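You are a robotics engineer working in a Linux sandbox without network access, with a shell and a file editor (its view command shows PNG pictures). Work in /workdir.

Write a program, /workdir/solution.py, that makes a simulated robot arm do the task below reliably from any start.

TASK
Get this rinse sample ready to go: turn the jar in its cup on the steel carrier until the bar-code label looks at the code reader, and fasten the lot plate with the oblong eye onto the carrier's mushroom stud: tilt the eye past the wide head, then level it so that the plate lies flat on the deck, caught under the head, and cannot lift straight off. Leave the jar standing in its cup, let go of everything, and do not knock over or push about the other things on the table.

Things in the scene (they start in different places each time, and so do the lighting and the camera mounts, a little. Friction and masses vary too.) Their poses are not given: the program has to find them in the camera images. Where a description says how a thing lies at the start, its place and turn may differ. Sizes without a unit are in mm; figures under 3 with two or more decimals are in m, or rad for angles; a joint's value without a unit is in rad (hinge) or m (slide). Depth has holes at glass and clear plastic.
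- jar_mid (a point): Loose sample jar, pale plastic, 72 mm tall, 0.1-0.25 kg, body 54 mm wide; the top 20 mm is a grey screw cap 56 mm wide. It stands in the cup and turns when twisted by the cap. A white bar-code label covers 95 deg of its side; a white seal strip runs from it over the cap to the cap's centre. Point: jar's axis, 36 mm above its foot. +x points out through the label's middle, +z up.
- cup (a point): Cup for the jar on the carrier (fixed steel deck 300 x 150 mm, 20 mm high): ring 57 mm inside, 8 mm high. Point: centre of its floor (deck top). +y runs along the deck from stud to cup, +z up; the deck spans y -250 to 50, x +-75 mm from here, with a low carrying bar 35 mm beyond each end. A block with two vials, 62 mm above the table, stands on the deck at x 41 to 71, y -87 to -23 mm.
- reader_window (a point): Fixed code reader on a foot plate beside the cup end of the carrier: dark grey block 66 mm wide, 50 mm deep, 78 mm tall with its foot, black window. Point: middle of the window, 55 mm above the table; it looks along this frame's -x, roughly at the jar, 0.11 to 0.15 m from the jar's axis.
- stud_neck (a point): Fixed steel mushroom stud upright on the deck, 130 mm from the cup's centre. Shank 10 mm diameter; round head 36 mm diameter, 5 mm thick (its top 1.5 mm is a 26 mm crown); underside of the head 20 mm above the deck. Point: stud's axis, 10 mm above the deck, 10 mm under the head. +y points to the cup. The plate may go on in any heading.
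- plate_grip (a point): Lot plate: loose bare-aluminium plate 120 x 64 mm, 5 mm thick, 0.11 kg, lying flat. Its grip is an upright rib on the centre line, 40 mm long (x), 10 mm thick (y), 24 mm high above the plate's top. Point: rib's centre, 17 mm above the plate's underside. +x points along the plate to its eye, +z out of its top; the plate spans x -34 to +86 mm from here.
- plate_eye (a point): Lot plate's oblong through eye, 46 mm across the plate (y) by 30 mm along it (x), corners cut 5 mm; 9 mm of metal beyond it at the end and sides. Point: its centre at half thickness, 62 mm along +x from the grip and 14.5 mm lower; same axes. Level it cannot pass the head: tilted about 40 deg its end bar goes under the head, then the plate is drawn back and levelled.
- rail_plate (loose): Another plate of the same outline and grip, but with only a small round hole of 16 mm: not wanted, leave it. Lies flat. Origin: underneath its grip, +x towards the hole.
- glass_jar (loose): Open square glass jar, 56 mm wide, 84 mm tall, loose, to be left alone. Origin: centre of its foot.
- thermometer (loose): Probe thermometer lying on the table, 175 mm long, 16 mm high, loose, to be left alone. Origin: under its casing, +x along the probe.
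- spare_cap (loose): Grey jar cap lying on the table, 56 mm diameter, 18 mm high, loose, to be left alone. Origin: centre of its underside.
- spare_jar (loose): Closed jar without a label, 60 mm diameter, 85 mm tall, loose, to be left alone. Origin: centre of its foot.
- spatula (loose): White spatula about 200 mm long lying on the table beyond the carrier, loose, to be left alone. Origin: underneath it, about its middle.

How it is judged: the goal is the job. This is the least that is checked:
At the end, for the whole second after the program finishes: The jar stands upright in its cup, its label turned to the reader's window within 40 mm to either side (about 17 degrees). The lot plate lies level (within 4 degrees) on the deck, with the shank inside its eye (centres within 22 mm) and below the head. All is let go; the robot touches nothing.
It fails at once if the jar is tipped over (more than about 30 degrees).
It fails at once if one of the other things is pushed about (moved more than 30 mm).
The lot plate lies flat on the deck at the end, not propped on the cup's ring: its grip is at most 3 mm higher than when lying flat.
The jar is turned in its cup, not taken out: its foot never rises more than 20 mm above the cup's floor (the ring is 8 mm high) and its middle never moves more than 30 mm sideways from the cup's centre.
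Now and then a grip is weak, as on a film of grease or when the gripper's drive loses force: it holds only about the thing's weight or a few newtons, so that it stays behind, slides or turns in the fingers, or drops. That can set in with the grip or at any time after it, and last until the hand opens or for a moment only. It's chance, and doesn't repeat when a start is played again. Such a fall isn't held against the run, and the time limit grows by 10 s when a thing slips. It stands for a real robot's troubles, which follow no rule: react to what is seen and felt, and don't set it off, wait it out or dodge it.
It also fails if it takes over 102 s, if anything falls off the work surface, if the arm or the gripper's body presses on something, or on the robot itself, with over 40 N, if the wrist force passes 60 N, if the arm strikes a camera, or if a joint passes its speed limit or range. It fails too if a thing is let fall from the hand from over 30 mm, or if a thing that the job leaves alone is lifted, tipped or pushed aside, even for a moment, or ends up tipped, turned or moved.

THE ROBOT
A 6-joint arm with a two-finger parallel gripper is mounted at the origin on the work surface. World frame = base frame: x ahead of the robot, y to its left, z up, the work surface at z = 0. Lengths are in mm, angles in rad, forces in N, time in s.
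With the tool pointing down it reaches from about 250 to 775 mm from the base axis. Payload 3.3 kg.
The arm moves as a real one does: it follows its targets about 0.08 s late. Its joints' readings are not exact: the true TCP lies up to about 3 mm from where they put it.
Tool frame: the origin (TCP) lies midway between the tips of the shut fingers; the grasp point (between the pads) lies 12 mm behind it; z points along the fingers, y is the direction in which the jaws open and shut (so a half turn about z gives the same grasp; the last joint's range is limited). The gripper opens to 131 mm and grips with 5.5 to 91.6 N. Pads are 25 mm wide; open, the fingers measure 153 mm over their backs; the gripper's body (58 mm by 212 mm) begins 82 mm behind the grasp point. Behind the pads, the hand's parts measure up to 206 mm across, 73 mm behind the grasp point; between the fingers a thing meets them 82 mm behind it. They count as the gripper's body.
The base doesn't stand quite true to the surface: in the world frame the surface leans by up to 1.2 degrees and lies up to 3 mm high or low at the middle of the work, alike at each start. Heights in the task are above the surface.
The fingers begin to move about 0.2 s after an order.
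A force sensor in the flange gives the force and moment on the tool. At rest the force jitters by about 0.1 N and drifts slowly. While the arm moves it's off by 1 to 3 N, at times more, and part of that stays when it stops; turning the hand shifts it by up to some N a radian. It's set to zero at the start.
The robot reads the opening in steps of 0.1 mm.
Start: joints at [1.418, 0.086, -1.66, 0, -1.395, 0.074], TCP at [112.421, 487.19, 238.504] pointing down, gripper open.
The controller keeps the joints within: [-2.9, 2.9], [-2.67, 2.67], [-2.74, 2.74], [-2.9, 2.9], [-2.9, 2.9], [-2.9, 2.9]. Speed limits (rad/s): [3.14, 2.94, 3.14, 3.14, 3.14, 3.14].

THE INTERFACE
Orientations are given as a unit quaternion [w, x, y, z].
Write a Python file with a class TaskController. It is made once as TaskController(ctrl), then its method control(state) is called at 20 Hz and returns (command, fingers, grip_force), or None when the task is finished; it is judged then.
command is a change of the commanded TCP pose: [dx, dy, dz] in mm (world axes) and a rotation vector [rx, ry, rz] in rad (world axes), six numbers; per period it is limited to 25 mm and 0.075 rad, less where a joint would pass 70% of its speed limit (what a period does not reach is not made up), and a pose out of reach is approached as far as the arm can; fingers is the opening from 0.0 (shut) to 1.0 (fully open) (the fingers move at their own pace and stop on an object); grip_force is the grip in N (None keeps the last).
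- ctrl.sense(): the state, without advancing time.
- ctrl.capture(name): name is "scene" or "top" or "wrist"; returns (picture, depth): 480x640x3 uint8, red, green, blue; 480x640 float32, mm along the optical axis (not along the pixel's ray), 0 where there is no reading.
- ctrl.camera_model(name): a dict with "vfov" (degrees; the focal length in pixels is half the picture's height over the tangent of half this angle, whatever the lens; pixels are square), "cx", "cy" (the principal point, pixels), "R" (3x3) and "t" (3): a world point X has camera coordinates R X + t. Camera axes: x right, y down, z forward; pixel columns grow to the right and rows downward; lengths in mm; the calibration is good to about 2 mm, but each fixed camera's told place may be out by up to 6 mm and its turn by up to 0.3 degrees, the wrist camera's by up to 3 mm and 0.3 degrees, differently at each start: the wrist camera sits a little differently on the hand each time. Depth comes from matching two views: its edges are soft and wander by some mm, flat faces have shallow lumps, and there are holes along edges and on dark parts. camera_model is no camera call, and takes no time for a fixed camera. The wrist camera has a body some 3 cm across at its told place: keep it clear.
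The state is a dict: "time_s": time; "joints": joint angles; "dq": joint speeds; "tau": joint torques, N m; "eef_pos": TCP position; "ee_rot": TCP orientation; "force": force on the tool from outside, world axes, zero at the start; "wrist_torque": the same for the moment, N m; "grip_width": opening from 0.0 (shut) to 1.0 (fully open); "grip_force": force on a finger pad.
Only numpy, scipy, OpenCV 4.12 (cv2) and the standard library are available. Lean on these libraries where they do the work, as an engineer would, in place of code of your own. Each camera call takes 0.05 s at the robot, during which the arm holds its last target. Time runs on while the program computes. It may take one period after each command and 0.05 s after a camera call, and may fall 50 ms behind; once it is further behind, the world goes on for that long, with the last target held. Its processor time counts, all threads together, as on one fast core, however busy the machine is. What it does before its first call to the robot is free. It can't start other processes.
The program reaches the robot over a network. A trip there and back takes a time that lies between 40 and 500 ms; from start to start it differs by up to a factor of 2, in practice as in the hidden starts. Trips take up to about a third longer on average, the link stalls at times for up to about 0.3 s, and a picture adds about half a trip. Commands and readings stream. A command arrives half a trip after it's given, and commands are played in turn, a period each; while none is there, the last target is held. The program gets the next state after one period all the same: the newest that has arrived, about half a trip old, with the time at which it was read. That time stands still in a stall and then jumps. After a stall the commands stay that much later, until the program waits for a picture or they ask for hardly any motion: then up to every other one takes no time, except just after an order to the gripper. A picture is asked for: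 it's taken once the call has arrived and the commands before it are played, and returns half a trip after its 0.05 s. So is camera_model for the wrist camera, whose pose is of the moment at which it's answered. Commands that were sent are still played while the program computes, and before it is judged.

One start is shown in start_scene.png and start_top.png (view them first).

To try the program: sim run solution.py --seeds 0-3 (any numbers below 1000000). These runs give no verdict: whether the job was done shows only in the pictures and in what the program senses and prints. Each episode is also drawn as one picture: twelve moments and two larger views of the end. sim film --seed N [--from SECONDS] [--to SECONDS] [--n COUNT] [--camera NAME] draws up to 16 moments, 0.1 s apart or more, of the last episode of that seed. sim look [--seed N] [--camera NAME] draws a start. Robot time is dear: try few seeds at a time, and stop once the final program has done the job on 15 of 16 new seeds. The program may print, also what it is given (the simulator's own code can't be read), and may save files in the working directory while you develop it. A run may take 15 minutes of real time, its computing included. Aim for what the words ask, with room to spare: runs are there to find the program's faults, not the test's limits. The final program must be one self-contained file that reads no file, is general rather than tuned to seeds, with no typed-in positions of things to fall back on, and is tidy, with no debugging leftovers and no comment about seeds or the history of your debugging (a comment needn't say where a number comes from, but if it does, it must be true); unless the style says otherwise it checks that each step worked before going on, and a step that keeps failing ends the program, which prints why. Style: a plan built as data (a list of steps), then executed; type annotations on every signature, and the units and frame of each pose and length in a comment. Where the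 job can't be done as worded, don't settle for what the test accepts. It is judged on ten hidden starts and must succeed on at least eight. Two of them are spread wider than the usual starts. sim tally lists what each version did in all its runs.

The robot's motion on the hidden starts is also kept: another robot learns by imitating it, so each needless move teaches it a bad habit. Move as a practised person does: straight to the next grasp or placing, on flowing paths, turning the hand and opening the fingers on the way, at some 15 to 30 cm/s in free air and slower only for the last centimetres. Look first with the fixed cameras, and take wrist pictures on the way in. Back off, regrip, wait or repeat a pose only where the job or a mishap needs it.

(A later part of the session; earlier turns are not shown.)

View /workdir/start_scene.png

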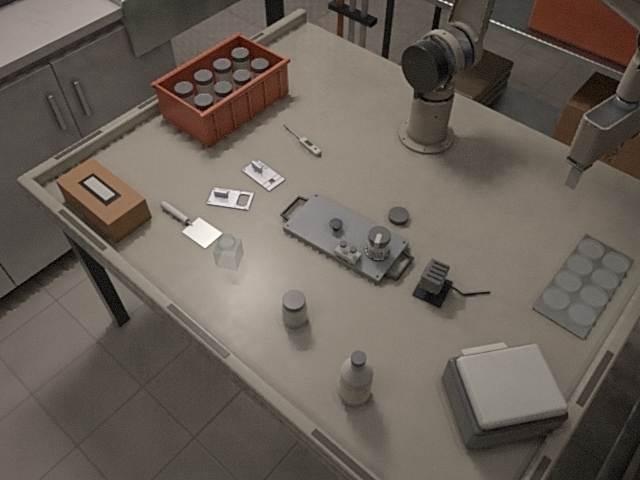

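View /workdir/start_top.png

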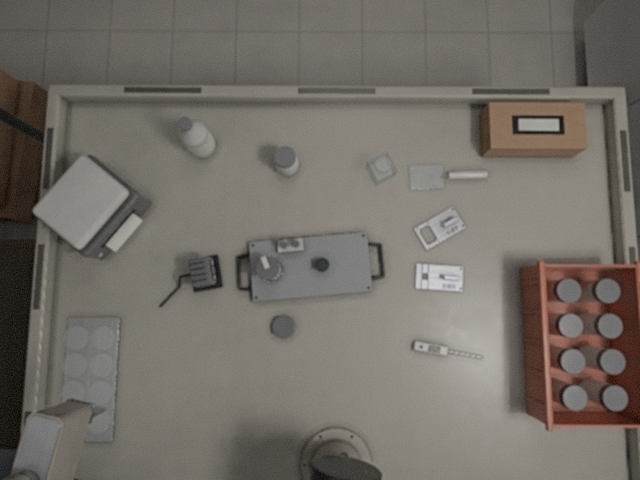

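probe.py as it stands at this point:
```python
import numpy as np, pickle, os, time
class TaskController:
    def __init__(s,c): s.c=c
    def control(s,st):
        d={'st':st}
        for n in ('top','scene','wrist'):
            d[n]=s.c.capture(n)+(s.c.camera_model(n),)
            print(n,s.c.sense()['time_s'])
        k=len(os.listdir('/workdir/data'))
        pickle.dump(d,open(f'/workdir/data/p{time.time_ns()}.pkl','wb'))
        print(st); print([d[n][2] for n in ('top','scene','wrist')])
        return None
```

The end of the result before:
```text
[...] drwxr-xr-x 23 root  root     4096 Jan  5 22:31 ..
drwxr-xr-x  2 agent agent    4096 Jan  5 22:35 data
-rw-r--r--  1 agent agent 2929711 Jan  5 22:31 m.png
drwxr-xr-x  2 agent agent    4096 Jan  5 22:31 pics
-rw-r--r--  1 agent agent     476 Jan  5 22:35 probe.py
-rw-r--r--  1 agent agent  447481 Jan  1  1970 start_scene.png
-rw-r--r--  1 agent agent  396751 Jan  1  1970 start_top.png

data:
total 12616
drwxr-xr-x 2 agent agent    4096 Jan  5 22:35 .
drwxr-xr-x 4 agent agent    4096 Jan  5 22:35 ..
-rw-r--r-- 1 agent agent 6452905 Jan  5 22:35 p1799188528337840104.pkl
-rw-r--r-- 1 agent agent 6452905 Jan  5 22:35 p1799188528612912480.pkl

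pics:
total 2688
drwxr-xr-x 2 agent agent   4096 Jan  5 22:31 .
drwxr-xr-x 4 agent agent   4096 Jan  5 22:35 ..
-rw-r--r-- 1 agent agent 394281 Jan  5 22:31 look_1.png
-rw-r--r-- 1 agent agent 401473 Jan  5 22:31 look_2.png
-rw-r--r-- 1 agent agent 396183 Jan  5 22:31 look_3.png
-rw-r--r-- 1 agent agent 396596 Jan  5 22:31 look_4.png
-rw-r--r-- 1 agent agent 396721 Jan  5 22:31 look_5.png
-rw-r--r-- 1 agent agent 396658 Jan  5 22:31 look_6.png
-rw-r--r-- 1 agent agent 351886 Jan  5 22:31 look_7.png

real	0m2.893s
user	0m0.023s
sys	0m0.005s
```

```bash
cd /workdir; cat > v.py <<'E'
import numpy as np, cv2, pickle, glob
from scipy.spatial.transform import Rotation as Ro
def cloud(dep,m):
    f=240/np.tan(np.radians(m['vfov'])/2)
    u,v=np.meshgrid(np.arange(640),np.arange(480))
    P=np.stack([(u-m['cx'])/f*dep,(v-m['cy'])/f*dep,dep],-1)
    return (P-m['t'])@m['R']
def col(h,lo,hi,ok):
    c=cv2.applyColorMap(np.clip((np.nan_to_num(h)-lo)/(hi-lo)*255,0,255).astype(np.uint8),cv2.COLORMAP_TURBO); c[~ok]=0; return c
if __name__=='__main__':
  rows=[]
  for fn in sorted(glob.glob('data/p*'))[:2]:
    d=pickle.load(open(fn,'rb')); r=[]
    for n in ('top','scene','wrist'):
        im,dep,m=d[n]; P=cloud(dep,m); ok=(dep>0)&(abs(P[...,2])<25)&(P[...,0]>100)&(P[...,0]<800)&(abs(P[...,1])<600)
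        for th in (8,4,3):
            Q=P[ok]; c=np.linalg.lstsq(np.c_[Q[:,:2],np.ones(len(Q))],Q[:,2],rcond=None)[0]
            h=P[...,2]-P[...,:2]@c[:2]-c[2]; ok&=abs(h)<th
        print(n,c,c@[450,0,1],h[ok].std(),-m['R'].T@m['t'])
        r.append(col(h,-10,50,dep>0))
    q=d['st']['ee_rot']; R=Ro.from_quat(q[[1,2,3,0]]).as_matrix()
    print(R.T@(-m['R'].T@m['t']-d['st']['eef_pos']), R.T@m['R'].T,R)
    rows.append(np.hstack(r))
  cv2.imwrite('m.png',np.vstack(rows))
E
python3 v.py
```

View /workdir/m.png

```text
top [-1.74966269e-02 -4.50573105e-04  1.01001597e+01] 2.2266775983748106 1.5895234844772546 [ 396.94581922   57.02247216 1198.72527745]
scene [-1.57843096e-02 -3.65040671e-03  6.06840557e+00] -1.0345337341092415 1.6318111957815429 [1243.92533412  630.26232813 1184.74609026]
wrist [-2.44958577e-02 -6.45149273e-03  1.45368373e+01] 3.5137013540128184 0.867381776399621 [140.24513748 553.59525523 421.11033109]
[  71.02671882   12.197674   -183.10339039] [[ 9.32185680e-04 -9.71940676e-01 -2.35224262e-01]
 [ 9.99998922e-01  1.17284389e-03 -8.83199727e-04]
 [ 1.13429908e-03 -2.35223185e-01  9.71940722e-01]] [[ 2.24871229e-01  9.74388460e-01 -2.43624742e-04]
 [ 9.74388072e-01 -2.24871357e-01 -8.70639050e-04]
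 [-9.03124870e-04 -4.16033698e-05 -9.99999591e-01]]
top [-2.02157044e-02 -5.57513948e-03  1.64404819e+01] 7.343414910079504 1.5917836484423056 [ 397.90776581   36.43862401 1216.92804672]
scene [-1.82403306e-02 -1.87377507e-03  1.26623178e+01] 4.454169054649402 1.6414102916618127 [1259.76518328  609.51159394 1184.13276525]
wrist [-2.81071186e-02 -4.39640976e-03  1.19466222e+01] -0.7015811121384772 0.8427693664174872 [140.24674263 553.59463521 421.10815817]
[  71.0240116    12.19605622 -183.08355801] [[ 9.10022305e-04 -9.71933708e-01 -2.35253136e-01]
 [ 9.99998961e-01  1.14739114e-03 -8.72110653e-04]
 [ 1.11756111e-03 -2.35252098e-01  9.71933743e-01]] [[ 2.24849789e-01  9.74393405e-01 -2.53509016e-04]
 [ 9.74393046e-01 -2.24849925e-01 -8.38413256e-04]
 [-8.73945830e-04 -5.85003786e-05 -9.99999616e-01]]
```

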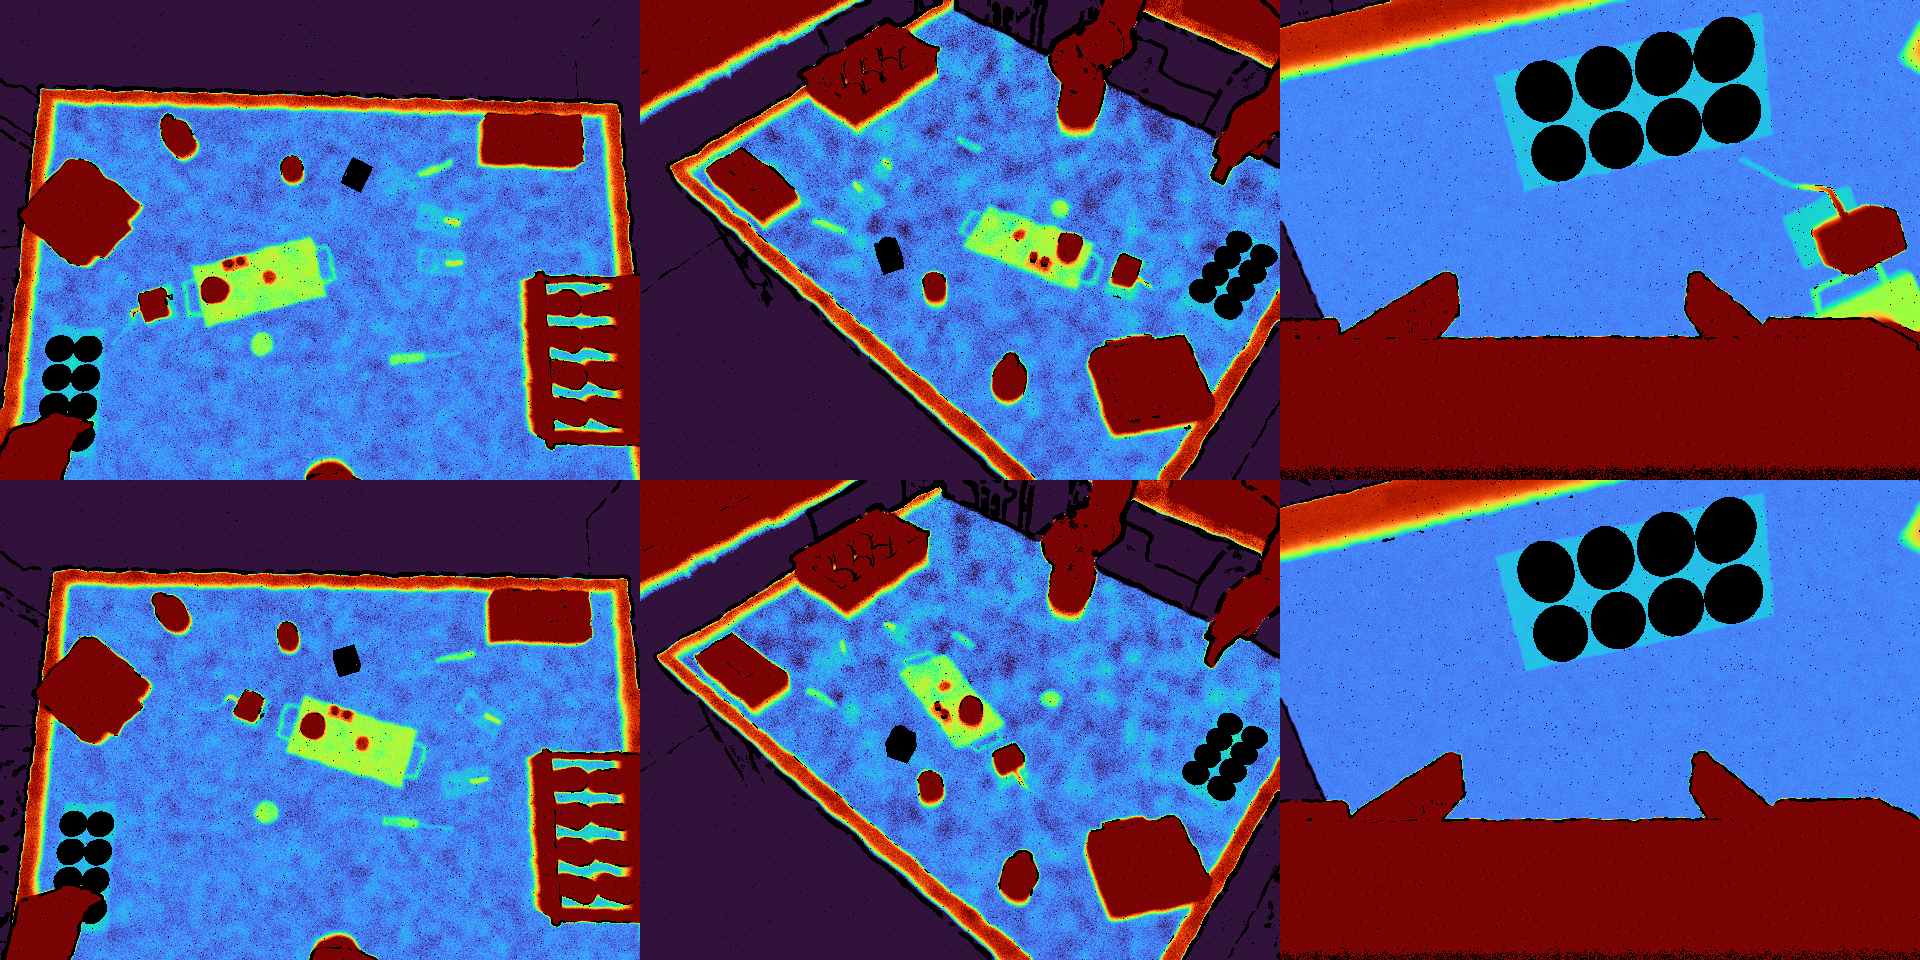

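```bash
cd /workdir; sed -i '/print(/d' probe.py; sim run probe.py --seeds 2-11 | grep seed; cat > v2.py <<'E'
from v import *
T=[];F=[]
for fn in sorted(glob.glob('data/p*')):
    d=pickle.load(open(fn,'rb'))
    im,dep,m=d['top']; P=cloud(dep,m); ok=(dep>0)&(abs(P[...,2])<25)&(P[...,0]>100)&(P[...,0]<800)&(abs(P[...,1])<600)
    for th in (8,4,3):
        Q=P[ok]; c=np.linalg.lstsq(np.c_[Q[:,:2],np.ones(len(Q))],Q[:,2],rcond=None)[0]
        h=P[...,2]-P[...,:2]@c[:2]-c[2]; ok&=abs(h)<th
    print(c,c@[450,0,1])
    s=np.s_[170:330,380:540]
    T.append(cv2.resize(np.hstack([im[s][...,::-1],col(h,-5,35,dep>0)[s]]),None,fx=2,fy=2,interpolation=cv2.INTER_CUBIC))
    im=d['wrist'][0][...,::-1]
    F.append(cv2.resize(np.hstack([im[255:350,115:195],im[255:350,390:470]]),None,fx=4,fy=4,interpolation=cv2.INTER_CUBIC))
cv2.imwrite('m.png',np.vstack([np.hstack(T[i:i+3]) for i in range(0,12,3)]))
cv2.imwrite('m2.png',np.vstack([np.hstack(F[i:i+3]) for i in range(0,9,3)]))
E
python3 v2.py
```

View /workdir/m.png

View /workdir/m2.png

```text
seed 2: ran (2.96 s)
seed 3: ran (3.18 s)
seed 4: ran (2.69 s)
seed 5: ran (2.83 s)
seed 6: ran (2.67 s)
seed 7: ran (2.39 s)
seed 8: ran (2.58 s)
seed 9: ran (2.78 s)
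seed 10: ran (2.54 s)
seed 11: ran (2.52 s)
[-1.74966269e-02 -4.50573105e-04  1.01001597e+01] 2.2266775983748106
[-2.02157044e-02 -5.57513948e-03  1.64404819e+01] 7.343414910079504
[-1.71667073e-02 -5.64449124e-03  9.00649645e+00] 1.2814781620110383
[-1.85391768e-02 -4.10293270e-03  1.00141527e+01] 1.671523110106106
[-1.71056480e-02 -4.61027716e-03  1.75105311e+01] 9.812989542804758
[-1.95681775e-02 -9.54039919e-03  1.36324319e+01] 4.826752080780885
[-1.53249625e-02 -8.27406203e-03  1.04462647e+01] 3.550031538889682
[-1.86578026e-02 -6.83555891e-03  1.59679031e+01] 7.571891920252664
[-1.40578560e-02 -6.42405820e-03  9.95536653e+00] 3.629331347560349
[-1.69710668e-02 -6.50161868e-03  9.96337129e+00] 2.3263912142005774
[-2.05282060e-02 -5.00649048e-03  1.31140618e+01] 3.876369069136258
[-1.94724226e-02 -7.36726594e-04  1.26475687e+01] 3.884978551796433
```

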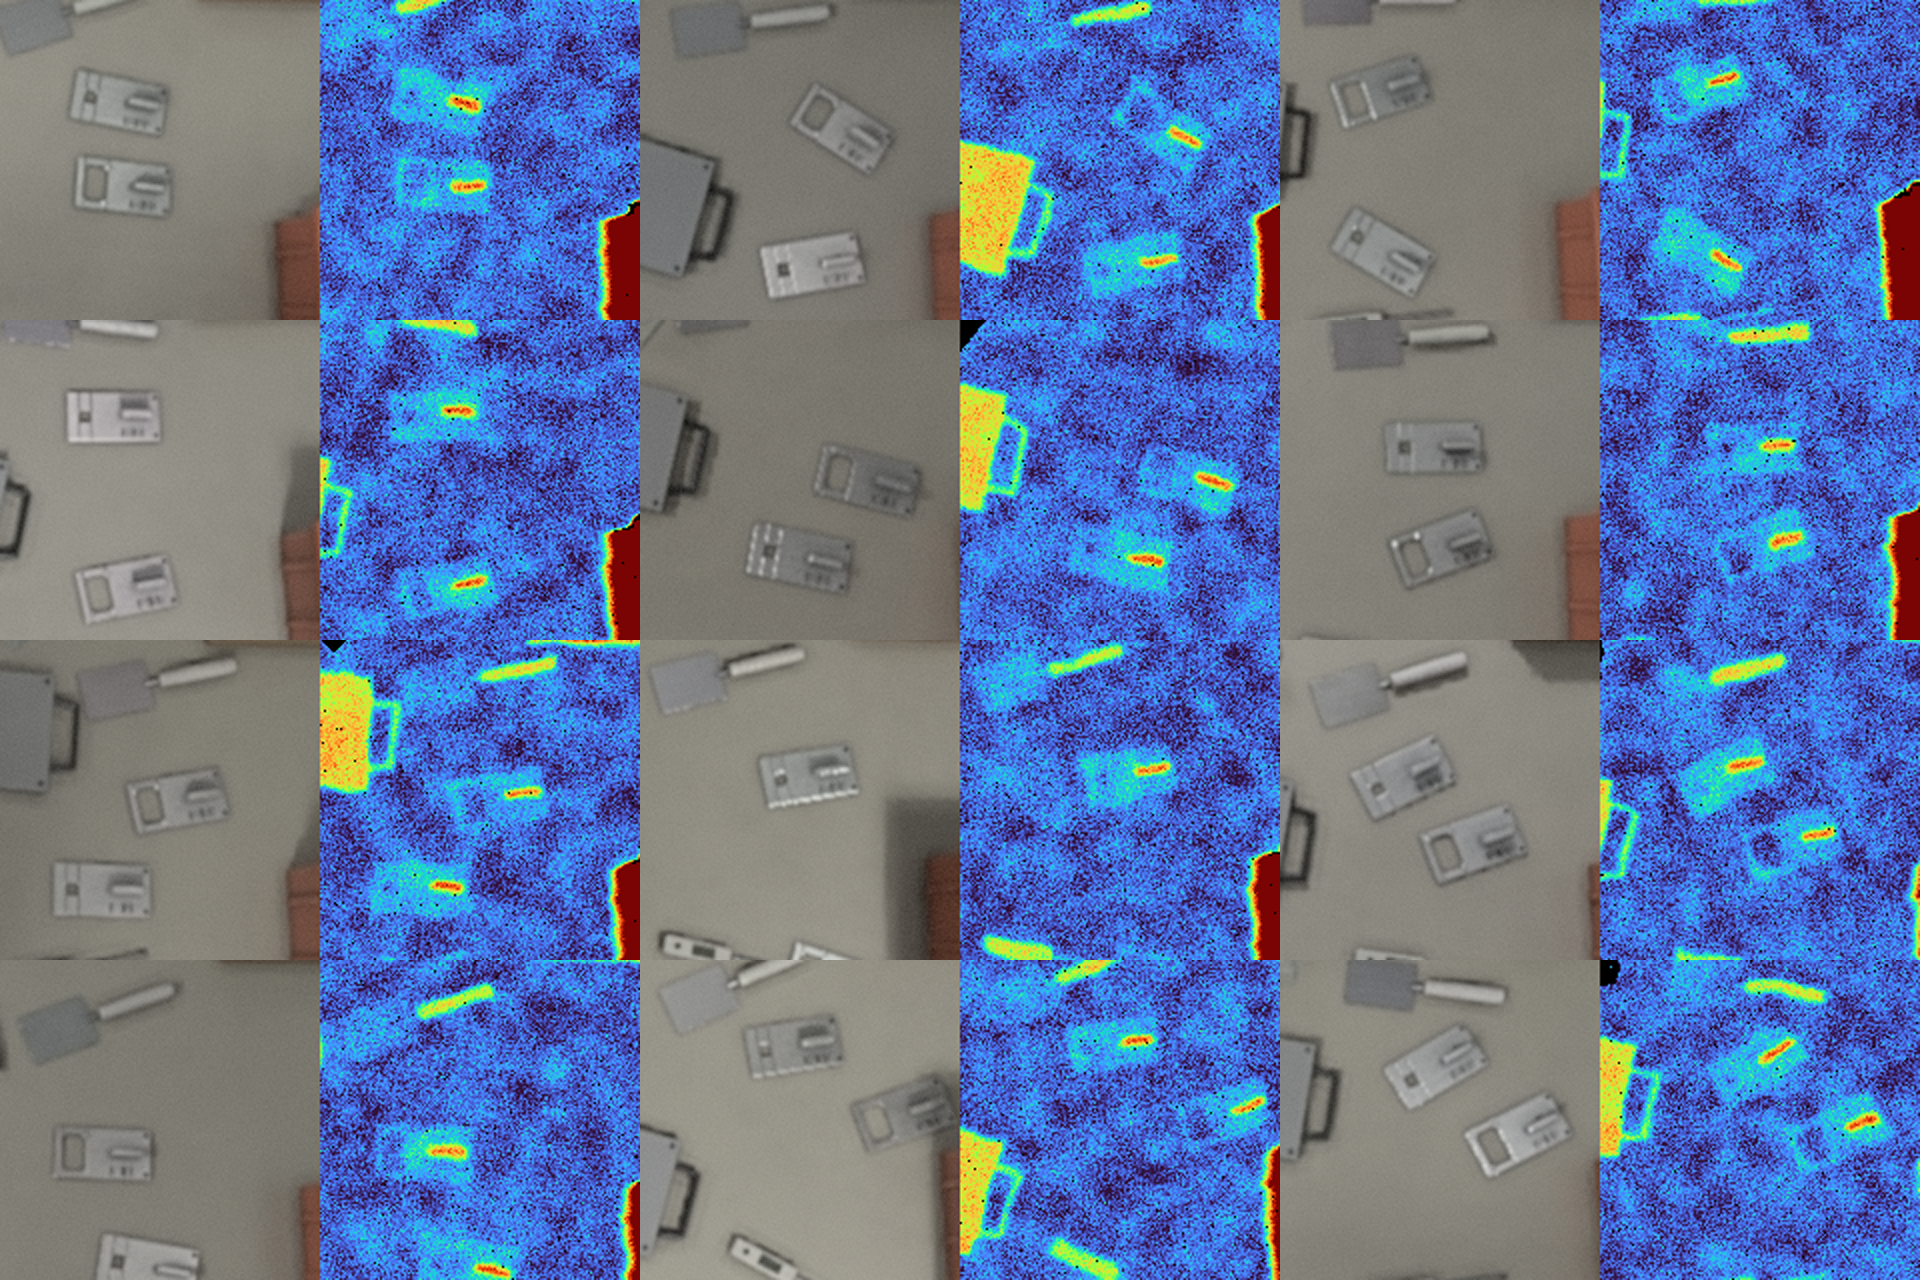

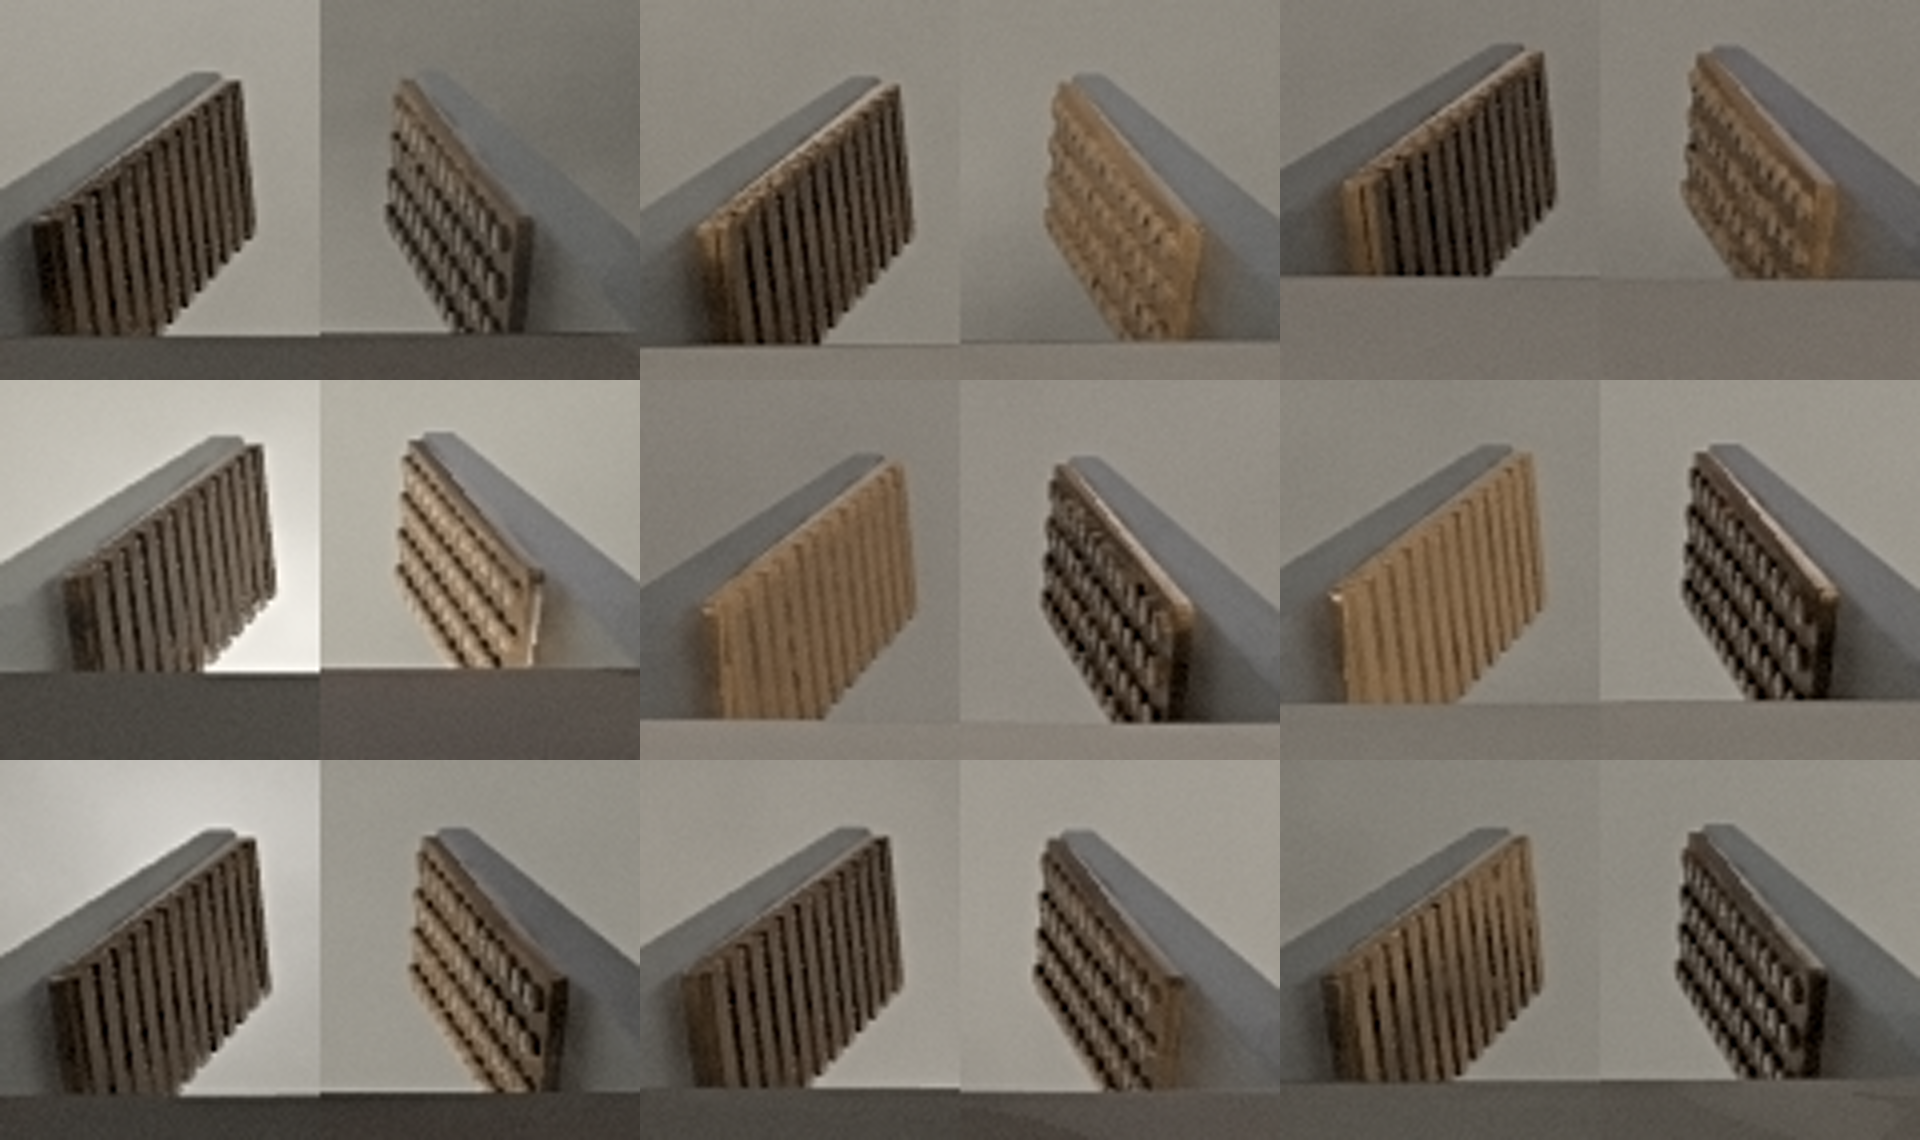

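```bash
cd /workdir; cat > v3.py <<'E'
from v import *
np.set_printoptions(precision=2,suppress=True,linewidth=200)
T=[];O=[]
for fn in sorted(glob.glob('data/p*')):
    d=pickle.load(open(fn,'rb'))
    im,dep,m=d['wrist']; q=d['st']['ee_rot']; R=Ro.from_quat(q[[1,2,3,0]]).as_matrix()
    P=(cloud(dep,m)-d['st']['eef_pos'])@R; ok=(dep>0)&(P[...,2]<20)
    Q=P[ok]; C=im[ok][:,::-1]
    A=np.full((640,1800,3),255,np.uint8)
    def put(a,b,x0,y0):
        u=(a*4+x0).astype(int);v=(b*4+y0).astype(int);k=(u>=0)&(u<1800)&(v>=0)&(v<640);A[v[k],u[k]]=C[k]
    put(Q[:,1],Q[:,2],420,560);put(Q[:,0],Q[:,2],880,560);put(Q[:,1],Q[:,0],1400,300)
    T.append(A)
    body=Q[(Q[:,2]<-95)&(abs(Q[:,1])<50)]
    c=np.linalg.lstsq(np.c_[body[:,1],body[:,2]+120,np.ones(len(body))],body[:,0],rcond=None)[0]
    r=[]
    for s in (-1,1):
        k=(s*Q[:,1]>55)&(Q[:,2]>-30)&(Q[:,2]<-6)
        F=Q[k]; pad=F[abs(F[:,0])<7]; y=np.median(pad[:,1]); side=F[(s*(F[:,1]-y)>3)&(s*(F[:,1]-y)<8)]
        r+=[y,np.median(side[:,0])]
    print(np.degrees(c[:2]),c[2].round(2),np.array(r),np.array([(r[0]+r[2])/2,r[2]-r[0],(r[1]+r[3])/2]))
    im,dep,m=d['top']; P=cloud(dep,m); h=P[...,2]-(12-0.018*P[...,0]-.005*P[...,1])
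    O.append(col(h,0,200,dep>0))
    print('   crate',np.percentile(h[280:420,540:600],[50,90,99]),'bottle',h[110:160,150:230].max())
cv2.imwrite('m.png',np.vstack(T[:2]))
cv2.imwrite('m2.png',np.vstack([np.hstack(O[i:i+3]) for i in range(0,12,3)]))
E
python3 v3.py
```

View /workdir/m.png

View /workdir/m2.png

```text
[ 0.14 -1.16] 26.56 [-67.87  11.06  62.66  11.81] [ -2.6  130.53  11.43]
   crate [  86.87  124.71 1194.16] bottle 1194.155414557345
[ 0.16 -1.19] 25.82 [-65.56  10.35  66.11  10.99] [  0.27 131.67  10.67]
   crate [  93.15  131.56 1212.27] bottle 1212.2725796228074
[-0.09  0.87] 29.41 [-65.82  14.69  65.93  14.35] [  0.05 131.75  14.52]
   crate [  87.31  124.99 1225.63] bottle 1225.6332419612065
[ 0.19 -0.29] 28.16 [-66.26  12.64  65.16  13.42] [ -0.55 131.41  13.03]
   crate [  84.88  125.78 1217.95] bottle 1217.9517760076585
[-0.05 -1.25] 25.28 [-65.79  10.5   65.49  10.16] [ -0.15 131.28  10.33]
   crate [  80.65  132.26 1195.4 ] bottle 1195.4032362286132
[ 0.07 -0.64] 27.65 [-66.39  12.33  65.13  12.62] [ -0.63 131.52  12.48]
   crate [  92.59  132.22 1228.33] bottle 1228.3276372678097
[ 0.14 -0.79] 27.33 [-65.39  12.01  66.29  12.5 ] [  0.45 131.68  12.25]
   crate [  89.44  129.47 1192.34] bottle 1192.3431988118336
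[-0.09 -0.99] 26.83 [-67.26  11.7   64.05  11.99] [ -1.6  131.31  11.85]
   crate [  96.21  133.29 1228.52] bottle 1228.516080864514
[ 0.22 -0.72] 27.47 [-67.1   12.24  64.43  12.54] [ -1.33 131.53  12.39]
   crate [  86.08  127.83 1202.63] bottle 1202.6283301043782
[ 0.06 -0.55] 27.09 [-65.32  12.47  66.62  12.47] [  0.65 131.94  12.47]
   crate [  87.32  127.56 1211.08] bottle 1211.075411060648
[ 0.05 -1.3 ] 25.25 [-65.36  10.02  66.14  10.45] [  0.39 131.5   10.23]
   crate [  86.6   128.23 1228.39] bottle 1228.3892461643802
[ 0.12 -1.21] 25.82 [-67.99  10.59  63.01  10.88] [ -2.49 131.    10.73]
   crate [  74.12  125.23 1214.98] bottle 1214.9784505572707
```

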